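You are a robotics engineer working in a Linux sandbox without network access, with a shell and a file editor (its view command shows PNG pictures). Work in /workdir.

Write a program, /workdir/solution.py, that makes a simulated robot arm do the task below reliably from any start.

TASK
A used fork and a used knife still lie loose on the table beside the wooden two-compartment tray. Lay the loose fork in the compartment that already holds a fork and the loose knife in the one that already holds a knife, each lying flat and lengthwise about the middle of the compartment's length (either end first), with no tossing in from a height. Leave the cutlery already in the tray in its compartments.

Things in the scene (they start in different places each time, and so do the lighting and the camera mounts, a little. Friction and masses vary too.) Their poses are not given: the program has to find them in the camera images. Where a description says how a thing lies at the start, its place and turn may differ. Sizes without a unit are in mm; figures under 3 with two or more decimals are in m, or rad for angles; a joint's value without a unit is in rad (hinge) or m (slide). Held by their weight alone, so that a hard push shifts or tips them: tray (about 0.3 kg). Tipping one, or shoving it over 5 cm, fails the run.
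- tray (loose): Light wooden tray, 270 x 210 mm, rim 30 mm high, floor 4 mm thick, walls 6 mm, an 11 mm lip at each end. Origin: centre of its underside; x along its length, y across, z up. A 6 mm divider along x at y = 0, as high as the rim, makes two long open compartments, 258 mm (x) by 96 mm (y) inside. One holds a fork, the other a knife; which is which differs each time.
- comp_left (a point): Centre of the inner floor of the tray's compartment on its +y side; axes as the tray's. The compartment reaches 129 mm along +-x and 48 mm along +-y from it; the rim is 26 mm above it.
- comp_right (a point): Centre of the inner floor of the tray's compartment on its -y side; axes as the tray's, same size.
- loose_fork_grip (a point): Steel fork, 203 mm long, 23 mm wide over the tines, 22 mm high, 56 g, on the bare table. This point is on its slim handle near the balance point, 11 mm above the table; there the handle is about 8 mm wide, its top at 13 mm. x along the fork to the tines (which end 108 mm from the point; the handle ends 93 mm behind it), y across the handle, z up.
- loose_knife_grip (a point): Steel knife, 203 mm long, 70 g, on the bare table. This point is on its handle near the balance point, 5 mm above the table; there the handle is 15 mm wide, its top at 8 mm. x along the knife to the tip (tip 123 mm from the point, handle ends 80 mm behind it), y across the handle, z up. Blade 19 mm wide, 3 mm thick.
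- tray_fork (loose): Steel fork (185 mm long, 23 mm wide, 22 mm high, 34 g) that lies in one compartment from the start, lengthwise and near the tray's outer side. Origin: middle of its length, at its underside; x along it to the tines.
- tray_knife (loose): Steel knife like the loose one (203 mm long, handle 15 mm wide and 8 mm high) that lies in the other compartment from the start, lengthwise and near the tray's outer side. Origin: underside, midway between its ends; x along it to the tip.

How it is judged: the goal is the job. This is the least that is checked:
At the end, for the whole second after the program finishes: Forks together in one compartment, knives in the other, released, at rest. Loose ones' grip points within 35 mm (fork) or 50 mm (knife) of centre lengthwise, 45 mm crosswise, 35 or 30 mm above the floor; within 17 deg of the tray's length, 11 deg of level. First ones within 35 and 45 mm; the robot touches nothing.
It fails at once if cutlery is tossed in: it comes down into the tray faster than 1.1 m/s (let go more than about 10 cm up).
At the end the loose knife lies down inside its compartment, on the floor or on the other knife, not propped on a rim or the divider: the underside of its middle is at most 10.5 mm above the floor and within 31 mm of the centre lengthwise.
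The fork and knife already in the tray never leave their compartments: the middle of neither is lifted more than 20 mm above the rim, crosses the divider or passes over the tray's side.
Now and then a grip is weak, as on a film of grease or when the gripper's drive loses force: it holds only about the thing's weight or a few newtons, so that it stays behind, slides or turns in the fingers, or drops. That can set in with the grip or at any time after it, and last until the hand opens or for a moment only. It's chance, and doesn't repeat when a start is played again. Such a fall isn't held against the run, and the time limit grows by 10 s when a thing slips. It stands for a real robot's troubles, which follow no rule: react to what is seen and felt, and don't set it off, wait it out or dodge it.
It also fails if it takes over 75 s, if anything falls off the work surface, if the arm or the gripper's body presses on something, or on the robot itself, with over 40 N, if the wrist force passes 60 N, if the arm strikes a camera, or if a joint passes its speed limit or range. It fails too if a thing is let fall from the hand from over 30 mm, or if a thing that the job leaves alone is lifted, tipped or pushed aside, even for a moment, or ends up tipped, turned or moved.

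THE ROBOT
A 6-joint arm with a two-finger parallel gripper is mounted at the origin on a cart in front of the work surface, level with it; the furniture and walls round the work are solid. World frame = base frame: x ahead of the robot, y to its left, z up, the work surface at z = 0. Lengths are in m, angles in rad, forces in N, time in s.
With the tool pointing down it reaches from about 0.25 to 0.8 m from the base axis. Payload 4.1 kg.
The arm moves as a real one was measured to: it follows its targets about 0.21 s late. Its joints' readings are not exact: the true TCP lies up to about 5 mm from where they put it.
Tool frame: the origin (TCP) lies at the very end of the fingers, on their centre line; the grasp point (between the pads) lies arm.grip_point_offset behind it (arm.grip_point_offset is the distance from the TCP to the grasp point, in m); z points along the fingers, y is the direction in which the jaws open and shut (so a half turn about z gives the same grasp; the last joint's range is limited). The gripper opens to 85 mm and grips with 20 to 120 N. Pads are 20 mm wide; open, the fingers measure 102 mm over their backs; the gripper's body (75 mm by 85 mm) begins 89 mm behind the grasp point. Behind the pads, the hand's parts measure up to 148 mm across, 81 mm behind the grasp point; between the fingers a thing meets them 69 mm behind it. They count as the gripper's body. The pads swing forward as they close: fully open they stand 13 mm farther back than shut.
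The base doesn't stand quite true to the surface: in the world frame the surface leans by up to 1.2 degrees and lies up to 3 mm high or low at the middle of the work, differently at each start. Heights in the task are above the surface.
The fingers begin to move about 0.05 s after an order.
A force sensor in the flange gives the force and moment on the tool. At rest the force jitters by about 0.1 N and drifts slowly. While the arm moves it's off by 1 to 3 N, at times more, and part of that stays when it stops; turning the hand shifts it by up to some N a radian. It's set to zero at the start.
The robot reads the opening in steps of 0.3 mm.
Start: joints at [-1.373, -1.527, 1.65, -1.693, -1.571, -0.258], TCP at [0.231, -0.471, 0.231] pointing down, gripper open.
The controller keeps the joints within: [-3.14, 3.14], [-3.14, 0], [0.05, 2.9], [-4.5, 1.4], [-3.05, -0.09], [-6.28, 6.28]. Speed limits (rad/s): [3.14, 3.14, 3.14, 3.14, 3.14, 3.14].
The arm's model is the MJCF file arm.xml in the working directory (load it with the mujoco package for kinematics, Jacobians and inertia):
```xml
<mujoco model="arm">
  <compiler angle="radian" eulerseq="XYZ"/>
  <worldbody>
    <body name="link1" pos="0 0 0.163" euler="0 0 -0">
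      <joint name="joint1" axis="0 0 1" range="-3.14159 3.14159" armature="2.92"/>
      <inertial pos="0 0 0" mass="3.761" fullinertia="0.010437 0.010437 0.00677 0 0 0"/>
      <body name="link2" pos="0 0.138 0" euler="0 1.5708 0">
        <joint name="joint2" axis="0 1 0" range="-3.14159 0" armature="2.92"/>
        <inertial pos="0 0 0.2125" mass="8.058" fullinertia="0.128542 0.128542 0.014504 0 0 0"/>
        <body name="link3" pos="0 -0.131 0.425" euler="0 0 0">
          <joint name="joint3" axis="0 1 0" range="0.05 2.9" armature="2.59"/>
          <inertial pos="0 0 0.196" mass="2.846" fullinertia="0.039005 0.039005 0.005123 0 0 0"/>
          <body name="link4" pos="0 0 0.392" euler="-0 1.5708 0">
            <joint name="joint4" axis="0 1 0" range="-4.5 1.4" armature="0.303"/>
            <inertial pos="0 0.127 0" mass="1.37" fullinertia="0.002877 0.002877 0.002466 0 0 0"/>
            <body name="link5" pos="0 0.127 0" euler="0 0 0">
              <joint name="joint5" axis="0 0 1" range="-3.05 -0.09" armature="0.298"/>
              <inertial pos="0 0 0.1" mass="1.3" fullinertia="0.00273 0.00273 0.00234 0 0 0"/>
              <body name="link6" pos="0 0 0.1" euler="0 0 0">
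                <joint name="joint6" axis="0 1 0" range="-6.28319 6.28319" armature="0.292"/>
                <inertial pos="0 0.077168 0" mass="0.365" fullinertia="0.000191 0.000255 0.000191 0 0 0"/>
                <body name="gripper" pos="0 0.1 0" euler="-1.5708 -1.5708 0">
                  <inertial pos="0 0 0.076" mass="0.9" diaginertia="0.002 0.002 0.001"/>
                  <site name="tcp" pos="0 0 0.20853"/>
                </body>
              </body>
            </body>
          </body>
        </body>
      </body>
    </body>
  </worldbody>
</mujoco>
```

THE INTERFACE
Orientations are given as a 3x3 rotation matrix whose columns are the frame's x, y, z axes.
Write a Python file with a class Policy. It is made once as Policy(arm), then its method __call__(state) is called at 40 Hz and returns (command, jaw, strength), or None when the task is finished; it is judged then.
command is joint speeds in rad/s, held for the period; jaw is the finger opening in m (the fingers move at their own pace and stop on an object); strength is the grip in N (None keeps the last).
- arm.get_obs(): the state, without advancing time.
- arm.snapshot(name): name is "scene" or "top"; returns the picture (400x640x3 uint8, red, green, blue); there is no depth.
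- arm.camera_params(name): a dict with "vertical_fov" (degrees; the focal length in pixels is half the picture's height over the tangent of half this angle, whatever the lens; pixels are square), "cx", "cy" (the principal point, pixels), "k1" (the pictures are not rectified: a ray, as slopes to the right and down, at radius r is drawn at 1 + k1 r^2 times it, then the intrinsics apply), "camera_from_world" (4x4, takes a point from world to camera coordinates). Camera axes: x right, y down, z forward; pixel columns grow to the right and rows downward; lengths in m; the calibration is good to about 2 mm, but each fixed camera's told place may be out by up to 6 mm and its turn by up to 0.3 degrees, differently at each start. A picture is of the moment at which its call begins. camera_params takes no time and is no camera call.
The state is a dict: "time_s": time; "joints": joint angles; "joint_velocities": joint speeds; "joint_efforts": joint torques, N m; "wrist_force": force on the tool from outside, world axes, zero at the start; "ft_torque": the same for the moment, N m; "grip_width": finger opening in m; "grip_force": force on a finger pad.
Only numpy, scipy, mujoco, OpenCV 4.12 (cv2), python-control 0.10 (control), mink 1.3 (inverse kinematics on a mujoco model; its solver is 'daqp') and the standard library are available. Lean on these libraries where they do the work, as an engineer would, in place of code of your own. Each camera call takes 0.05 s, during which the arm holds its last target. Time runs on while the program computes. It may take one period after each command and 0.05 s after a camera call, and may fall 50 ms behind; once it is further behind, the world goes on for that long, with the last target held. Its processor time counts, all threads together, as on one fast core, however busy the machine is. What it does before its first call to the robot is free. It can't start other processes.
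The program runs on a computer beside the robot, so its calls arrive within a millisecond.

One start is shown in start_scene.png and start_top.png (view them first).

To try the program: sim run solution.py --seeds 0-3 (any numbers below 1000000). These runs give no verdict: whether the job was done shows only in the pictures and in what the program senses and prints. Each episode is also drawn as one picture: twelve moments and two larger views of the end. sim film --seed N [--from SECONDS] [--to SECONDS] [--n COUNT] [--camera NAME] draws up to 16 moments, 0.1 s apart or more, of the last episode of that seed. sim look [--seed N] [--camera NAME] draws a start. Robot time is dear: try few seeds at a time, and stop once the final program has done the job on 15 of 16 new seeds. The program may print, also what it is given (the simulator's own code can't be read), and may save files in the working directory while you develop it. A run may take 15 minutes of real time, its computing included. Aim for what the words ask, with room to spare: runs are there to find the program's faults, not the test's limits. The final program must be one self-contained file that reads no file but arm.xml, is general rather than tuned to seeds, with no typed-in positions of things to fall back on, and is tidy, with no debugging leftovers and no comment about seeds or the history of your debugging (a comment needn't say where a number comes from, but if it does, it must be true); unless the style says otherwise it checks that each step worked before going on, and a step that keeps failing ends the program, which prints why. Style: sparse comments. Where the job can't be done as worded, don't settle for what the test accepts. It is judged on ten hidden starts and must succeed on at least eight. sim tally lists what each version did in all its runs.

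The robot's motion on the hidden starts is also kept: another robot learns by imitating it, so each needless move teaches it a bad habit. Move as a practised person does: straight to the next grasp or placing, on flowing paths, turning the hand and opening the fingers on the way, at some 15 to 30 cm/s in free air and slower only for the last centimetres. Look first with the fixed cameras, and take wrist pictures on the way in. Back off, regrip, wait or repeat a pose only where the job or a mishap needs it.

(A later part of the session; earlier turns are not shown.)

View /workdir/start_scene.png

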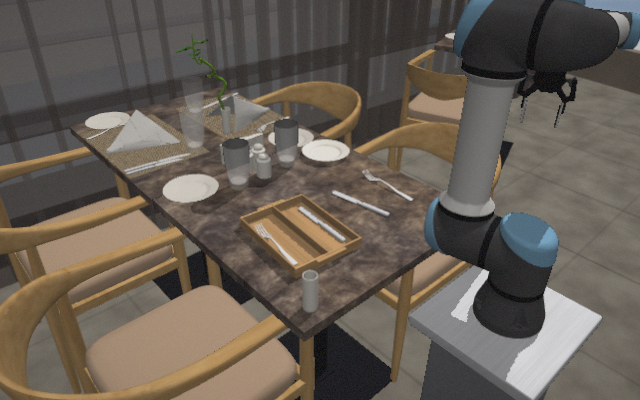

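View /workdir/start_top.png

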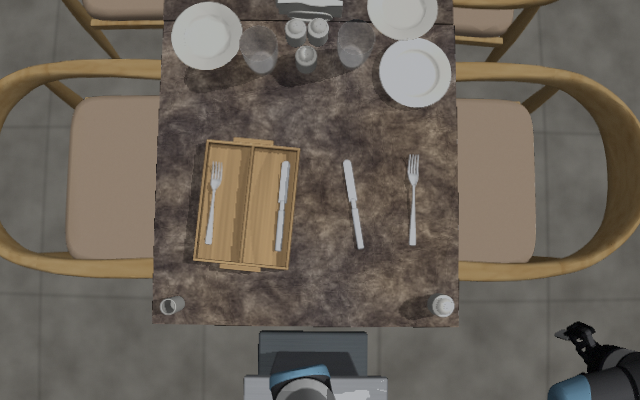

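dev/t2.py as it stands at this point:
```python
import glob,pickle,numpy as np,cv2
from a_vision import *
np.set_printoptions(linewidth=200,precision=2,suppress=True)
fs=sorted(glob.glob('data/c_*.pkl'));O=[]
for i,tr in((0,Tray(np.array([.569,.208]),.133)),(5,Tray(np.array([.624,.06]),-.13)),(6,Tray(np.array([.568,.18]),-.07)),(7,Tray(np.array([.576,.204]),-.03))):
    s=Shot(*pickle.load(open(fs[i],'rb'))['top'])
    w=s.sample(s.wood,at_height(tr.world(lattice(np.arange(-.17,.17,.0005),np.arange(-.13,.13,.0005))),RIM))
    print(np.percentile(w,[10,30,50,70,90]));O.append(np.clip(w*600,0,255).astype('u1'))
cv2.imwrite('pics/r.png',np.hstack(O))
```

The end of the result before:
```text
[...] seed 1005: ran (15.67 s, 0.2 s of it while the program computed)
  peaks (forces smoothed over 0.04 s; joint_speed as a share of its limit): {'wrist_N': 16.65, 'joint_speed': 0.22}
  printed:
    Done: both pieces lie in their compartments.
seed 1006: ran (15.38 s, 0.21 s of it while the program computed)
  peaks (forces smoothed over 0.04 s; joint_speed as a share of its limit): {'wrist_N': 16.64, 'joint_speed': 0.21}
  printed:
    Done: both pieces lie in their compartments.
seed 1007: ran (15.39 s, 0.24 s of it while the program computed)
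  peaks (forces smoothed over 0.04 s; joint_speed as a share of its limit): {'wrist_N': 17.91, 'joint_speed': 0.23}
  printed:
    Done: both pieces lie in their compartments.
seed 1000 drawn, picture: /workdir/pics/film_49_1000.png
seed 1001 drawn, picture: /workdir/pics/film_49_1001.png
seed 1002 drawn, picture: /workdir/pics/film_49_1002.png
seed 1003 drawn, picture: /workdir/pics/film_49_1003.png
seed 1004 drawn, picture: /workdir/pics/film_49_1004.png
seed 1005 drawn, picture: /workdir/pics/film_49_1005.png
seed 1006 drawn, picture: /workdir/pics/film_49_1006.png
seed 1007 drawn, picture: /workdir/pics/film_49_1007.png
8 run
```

```bash
cd /workdir; cat > dev/ends.py <<'E'
import sys,glob,cv2,numpy as np
O=[]
for s in range(int(sys.argv[1]),int(sys.argv[1])+8):
    im=cv2.imread(sorted(glob.glob('pics/film_*_%d.png'%s))[-1])
    a=cv2.resize(im[790:1030,110:350],(480,480),interpolation=cv2.INTER_CUBIC);b=cv2.resize(im[850:1020,760:970],(480,388),interpolation=cv2.INTER_CUBIC)
    cv2.putText(a,str(s),(5,25),0,.9,(0,255,255),2);O.append(np.vstack([a,b]))
cv2.imwrite('pics/r.png',np.vstack([np.hstack(O[:4]),np.hstack(O[4:])]))
E
python dev/ends.py 1000; sim film --seed 1000 --from 6.5 --to 9 --n 12
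```

View /workdir/pics/r.png

```text
picture: /workdir/pics/part_1_1000.png
```

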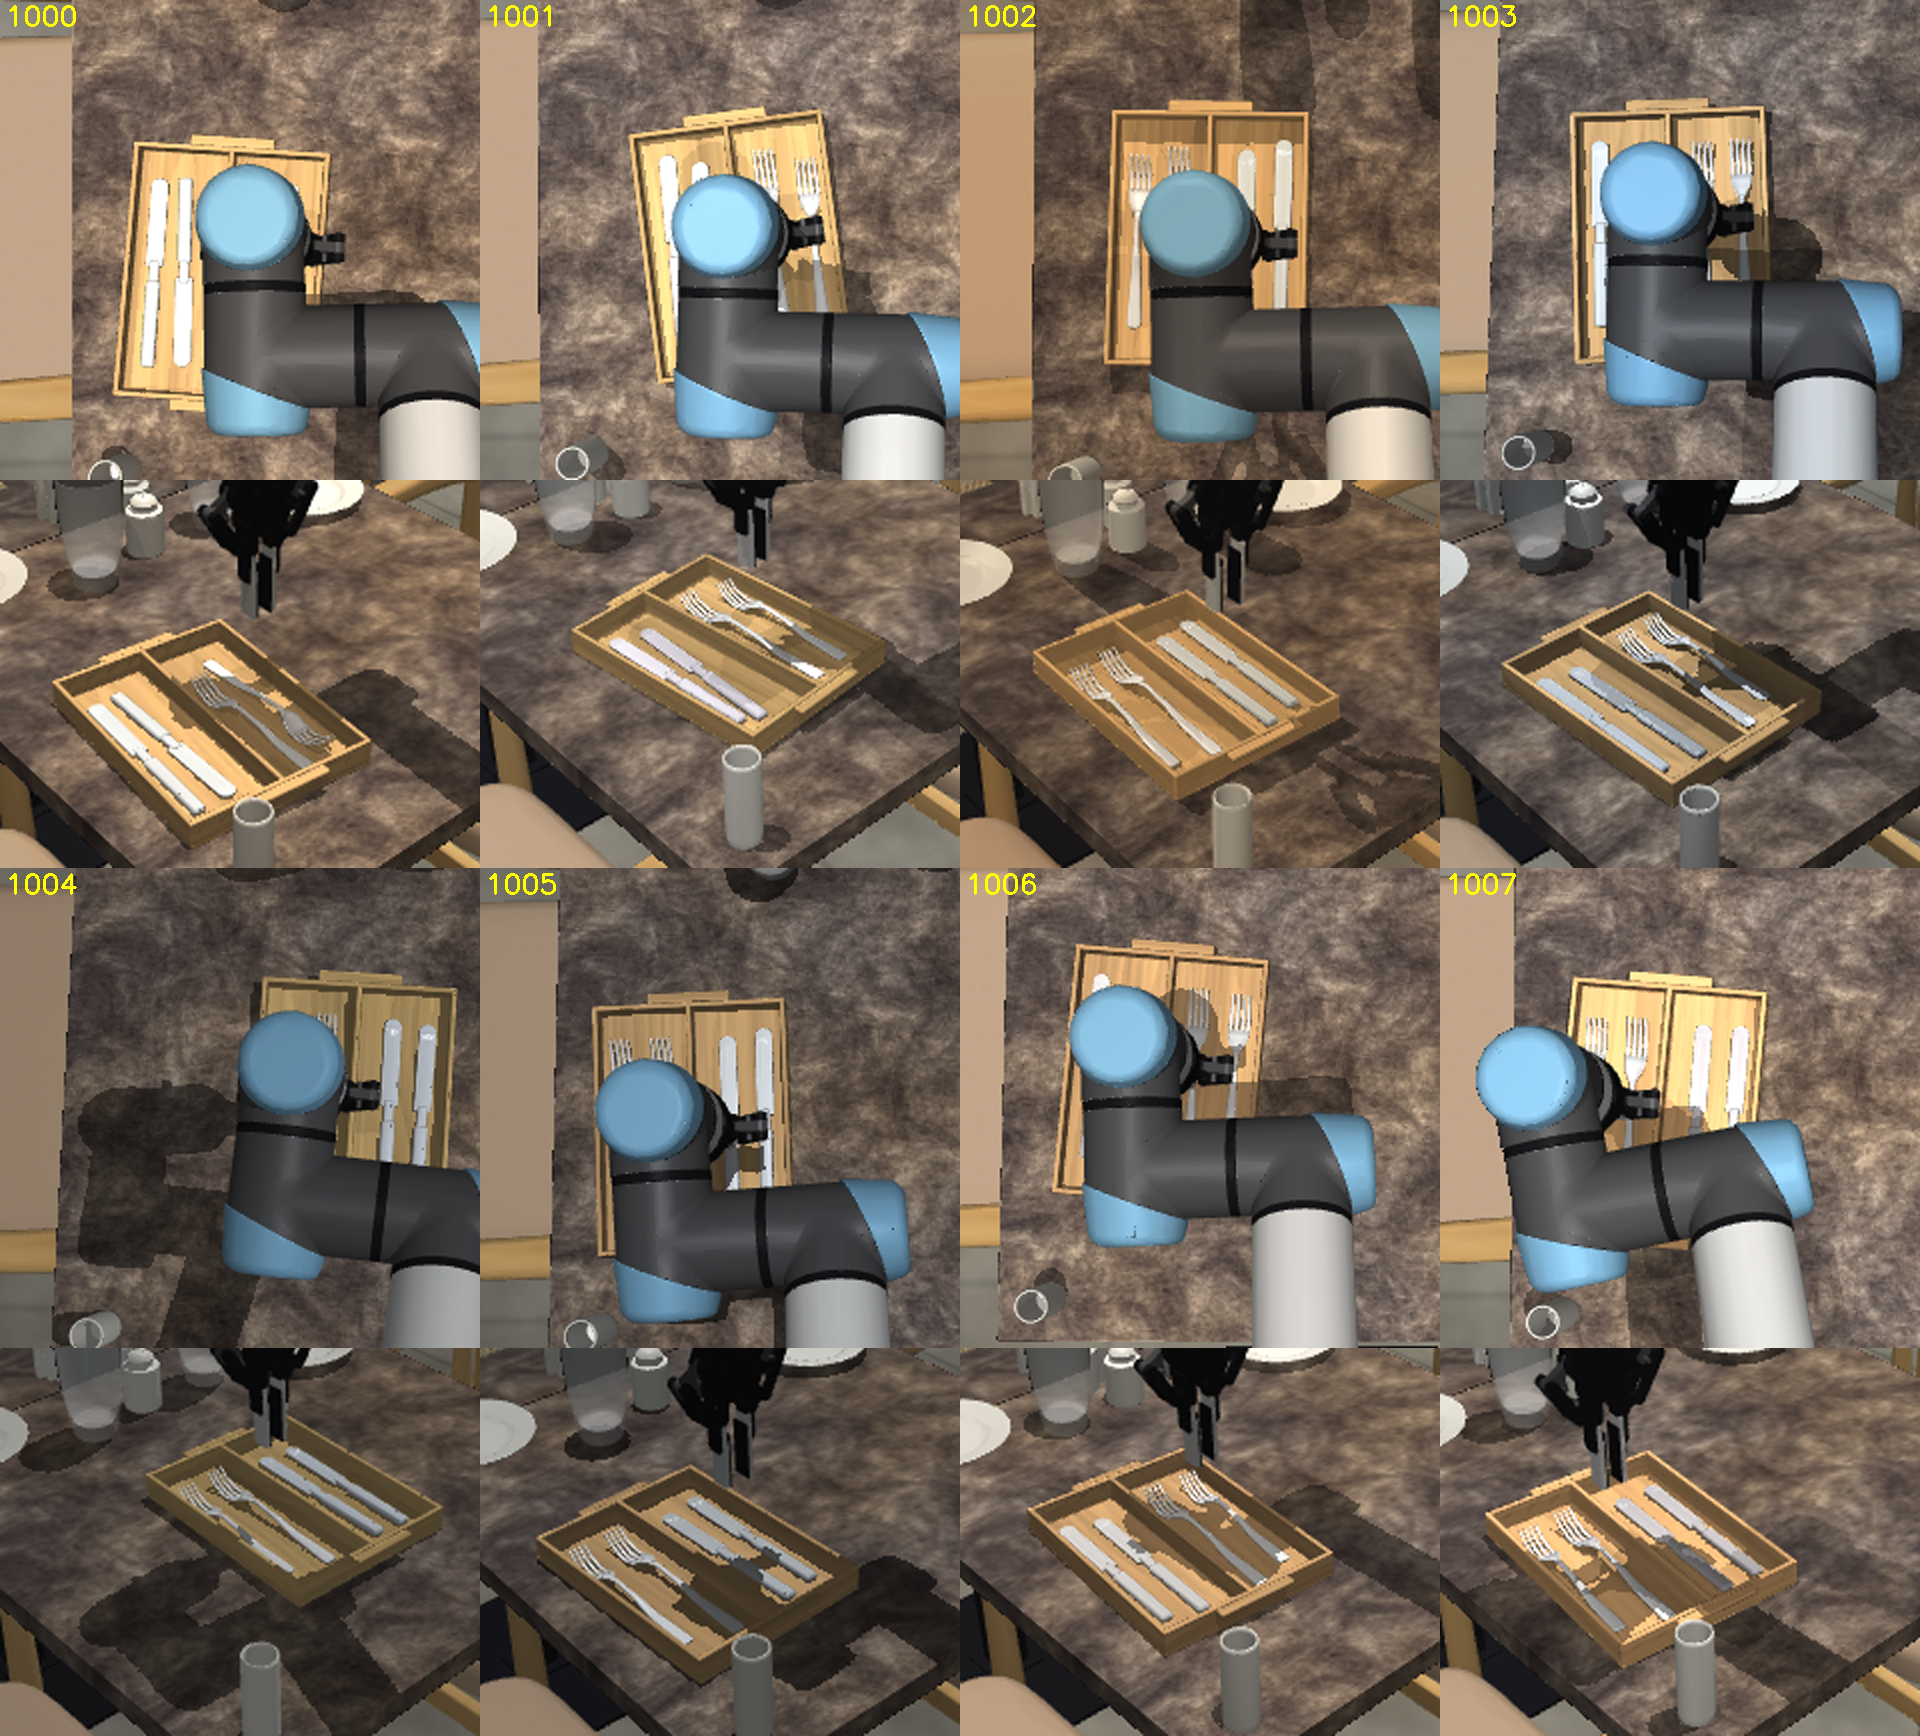

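View /workdir/pics/part_1_1000.png

```bash
cd /workdir; sim tally solution.py; sim run solution.py --seeds 1008-1015 | grep -v drawn; python dev/ends.py 1008
```

View /workdir/pics/r.png

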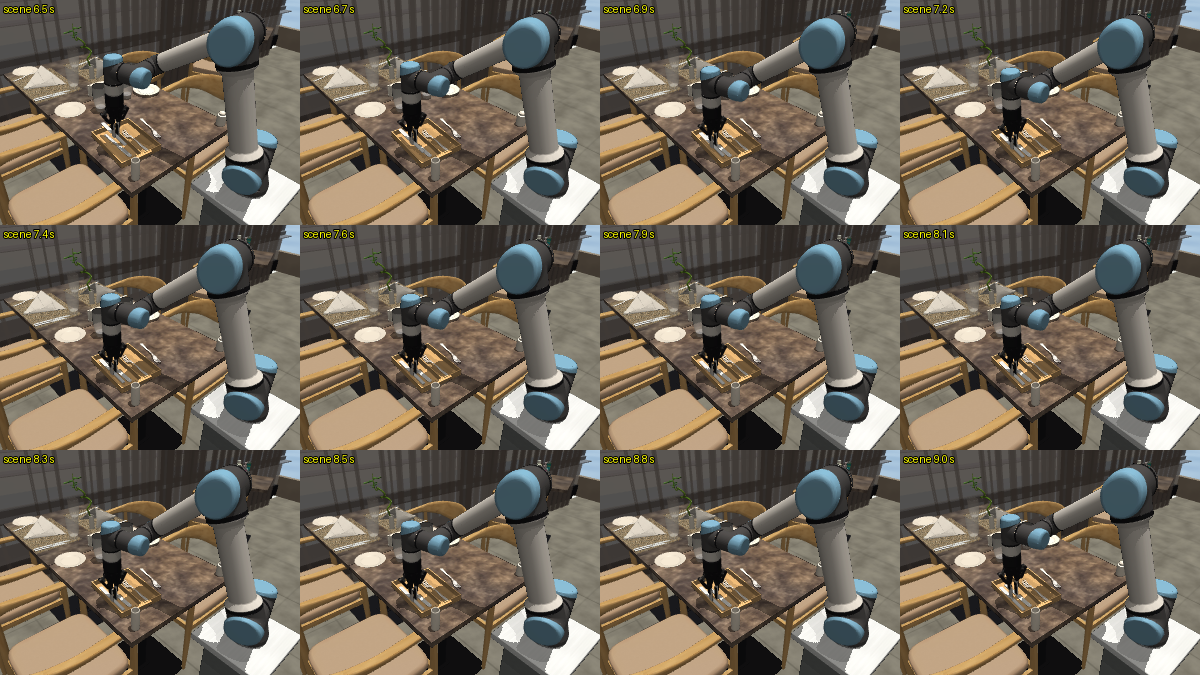

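```text
version 1, dev/cap.py: 12 runs, on seeds 0-11; peak wrist force 0 N, highest fall 0 mm
version 2, dev/probe.py: 2 runs, on seeds 2-3; peak wrist force 42 N, highest fall 0 mm
version 3, dev/logged.py: 4 runs, on seeds 0-3; peak wrist force 20 N, highest fall 8 mm
version 4, dev/logged.py: 8 runs, on seeds 4-11; peak wrist force 31 N, highest fall 0 mm
version 5, dev/drop.py: 4 runs, on seeds 12-15; peak wrist force 27 N, highest fall 53 mm
version 6, dev/logged.py: 6 runs, on seeds 16-21; peak wrist force 27 N, highest fall 0 mm
version 7, dev/drop.py: 5 runs, on seeds 15,22-25; peak wrist force 38 N, highest fall 46 mm
version 8, solution.py as it stands: 8 runs, on seeds 1000-1007; peak wrist force 24 N, highest fall 0 mm
seed 1008: ran (15.01 s, 0.23 s of it while the program computed)
  peaks (forces smoothed over 0.04 s; joint_speed as a share of its limit): {'wrist_N': 15.99, 'joint_speed': 0.21}
  printed:
    Done: both pieces lie in their compartments.
seed 1009: ran (14.32 s, 0.23 s of it while the program computed)
  peaks (forces smoothed over 0.04 s; joint_speed as a share of its limit): {'wrist_N': 23.48, 'joint_speed': 0.23}
  printed:
    Done: both pieces lie in their compartments.
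seed 1010: ran (18.36 s, 0.23 s of it while the program computed)
  peaks (forces smoothed over 0.04 s; joint_speed as a share of its limit): {'wrist_N': 16.28, 'joint_speed': 0.22}
  printed:
    4.5 s: the fork has shifted in the fingers
    Done: both pieces lie in their compartments.
seed 1011: ran (16.15 s, 0.23 s of it while the program computed)
  peaks (forces smoothed over 0.04 s; joint_speed as a share of its limit): {'wrist_N': 20.73, 'joint_speed': 0.23}
  printed:
    Done: both pieces lie in their compartments.
seed 1012: ran (14.69 s, 0.19 s of it while the program computed)
  peaks (forces smoothed over 0.04 s; joint_speed as a share of its limit): {'wrist_N': 16.05, 'joint_speed': 0.21}
  printed:
    Done: both pieces lie in their compartments.
seed 1013: ran (16.62 s, 0.24 s of it while the program computed)
  peaks (forces smoothed over 0.04 s; joint_speed as a share of its limit): {'wrist_N': 19.03, 'joint_speed': 0.24}
  printed:
    Done: both pieces lie in their compartments.
seed 1014: ran (15.92 s, 0.24 s of it while the program computed)
  peaks (forces smoothed over 0.04 s; joint_speed as a share of its limit): {'wrist_N': 16.91, 'joint_speed': 0.24}
  printed:
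    Done: both pieces lie in their compartments.
seed 1015: ran (14.88 s, 0.21 s of it while the program computed)
  peaks (forces smoothed over 0.04 s; joint_speed as a share of its limit): {'wrist_N': 17.21, 'joint_speed': 0.25}
  printed:
    Done: both pieces lie in their compartments.
8 run
```

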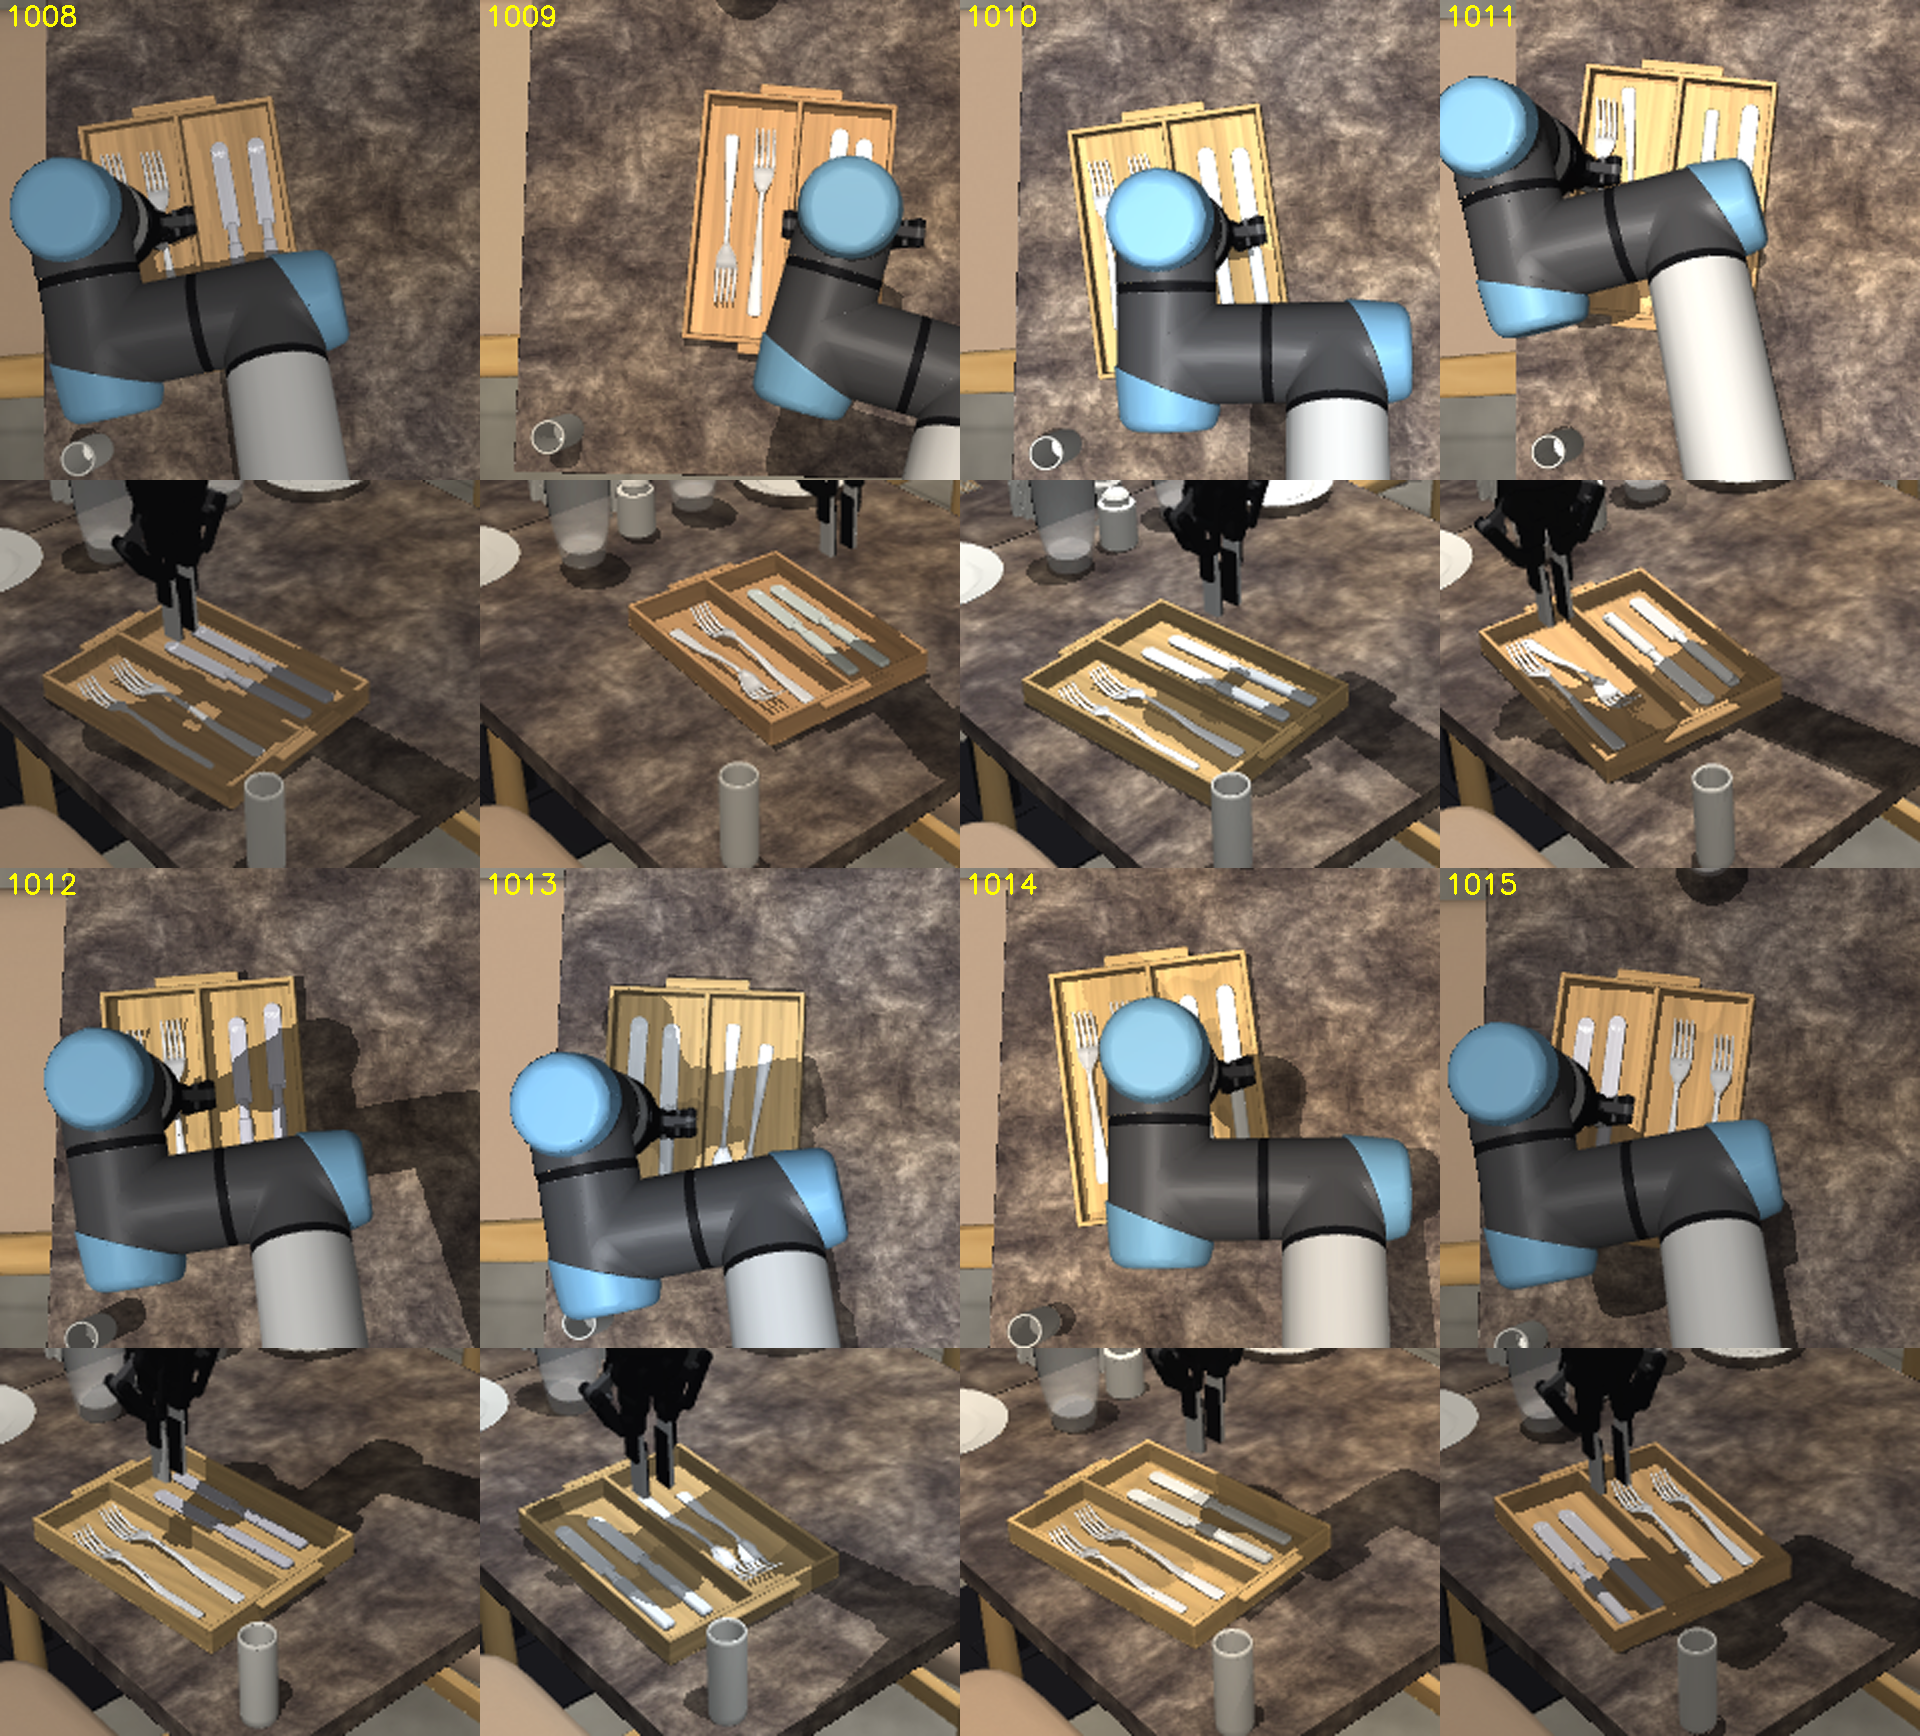

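```bash
cd /workdir; sim tally | tail -2; grep -nE "seed|pickle|open\(|^import|^from|#" solution.py; wc -l solution.py
```

```text
version 7, dev/drop.py: 5 runs, on seeds 15,22-25; peak wrist force 38 N, highest fall 46 mm
version 8, solution.py as it stands: 16 runs, on seeds 1000-1015; peak wrist force 24 N, highest fall 0 mm
2:from dataclasses import dataclass, replace
4:import cv2
5:import mink
6:import mujoco
7:import numpy as np
8:from scipy.ndimage import gaussian_filter1d
9:from scipy.optimize import least_squares
17:CAP_HEIGHT, CAP_RADIUS = 0.343, 0.039  # the round blue cap on the wrist, above the TCP
19:SERVO_POLE = np.exp(-DT / 0.082)  # the arm follows its target through two such poles
212:    # Cross-sections of the outer edge, clear of the lips.
350:            # With no room at all, a finger may rest on a neighbour, but the jaws must be too narrow to take it in.
524:        self.offset = np.zeros(2)  # top camera's coordinates less the arm's
526:        self.scene_shift = np.zeros(2)  # scene camera's coordinates less the top camera's
659:                for pose in path[i:i + 2]:  # the camera call took two periods
729:            if laid:  # only now is the hand sure to be out of the camera's way
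750:            # The piece may hang askew: meet the floor slowly, so that it turns level between the fingers.
770 solution.py
```

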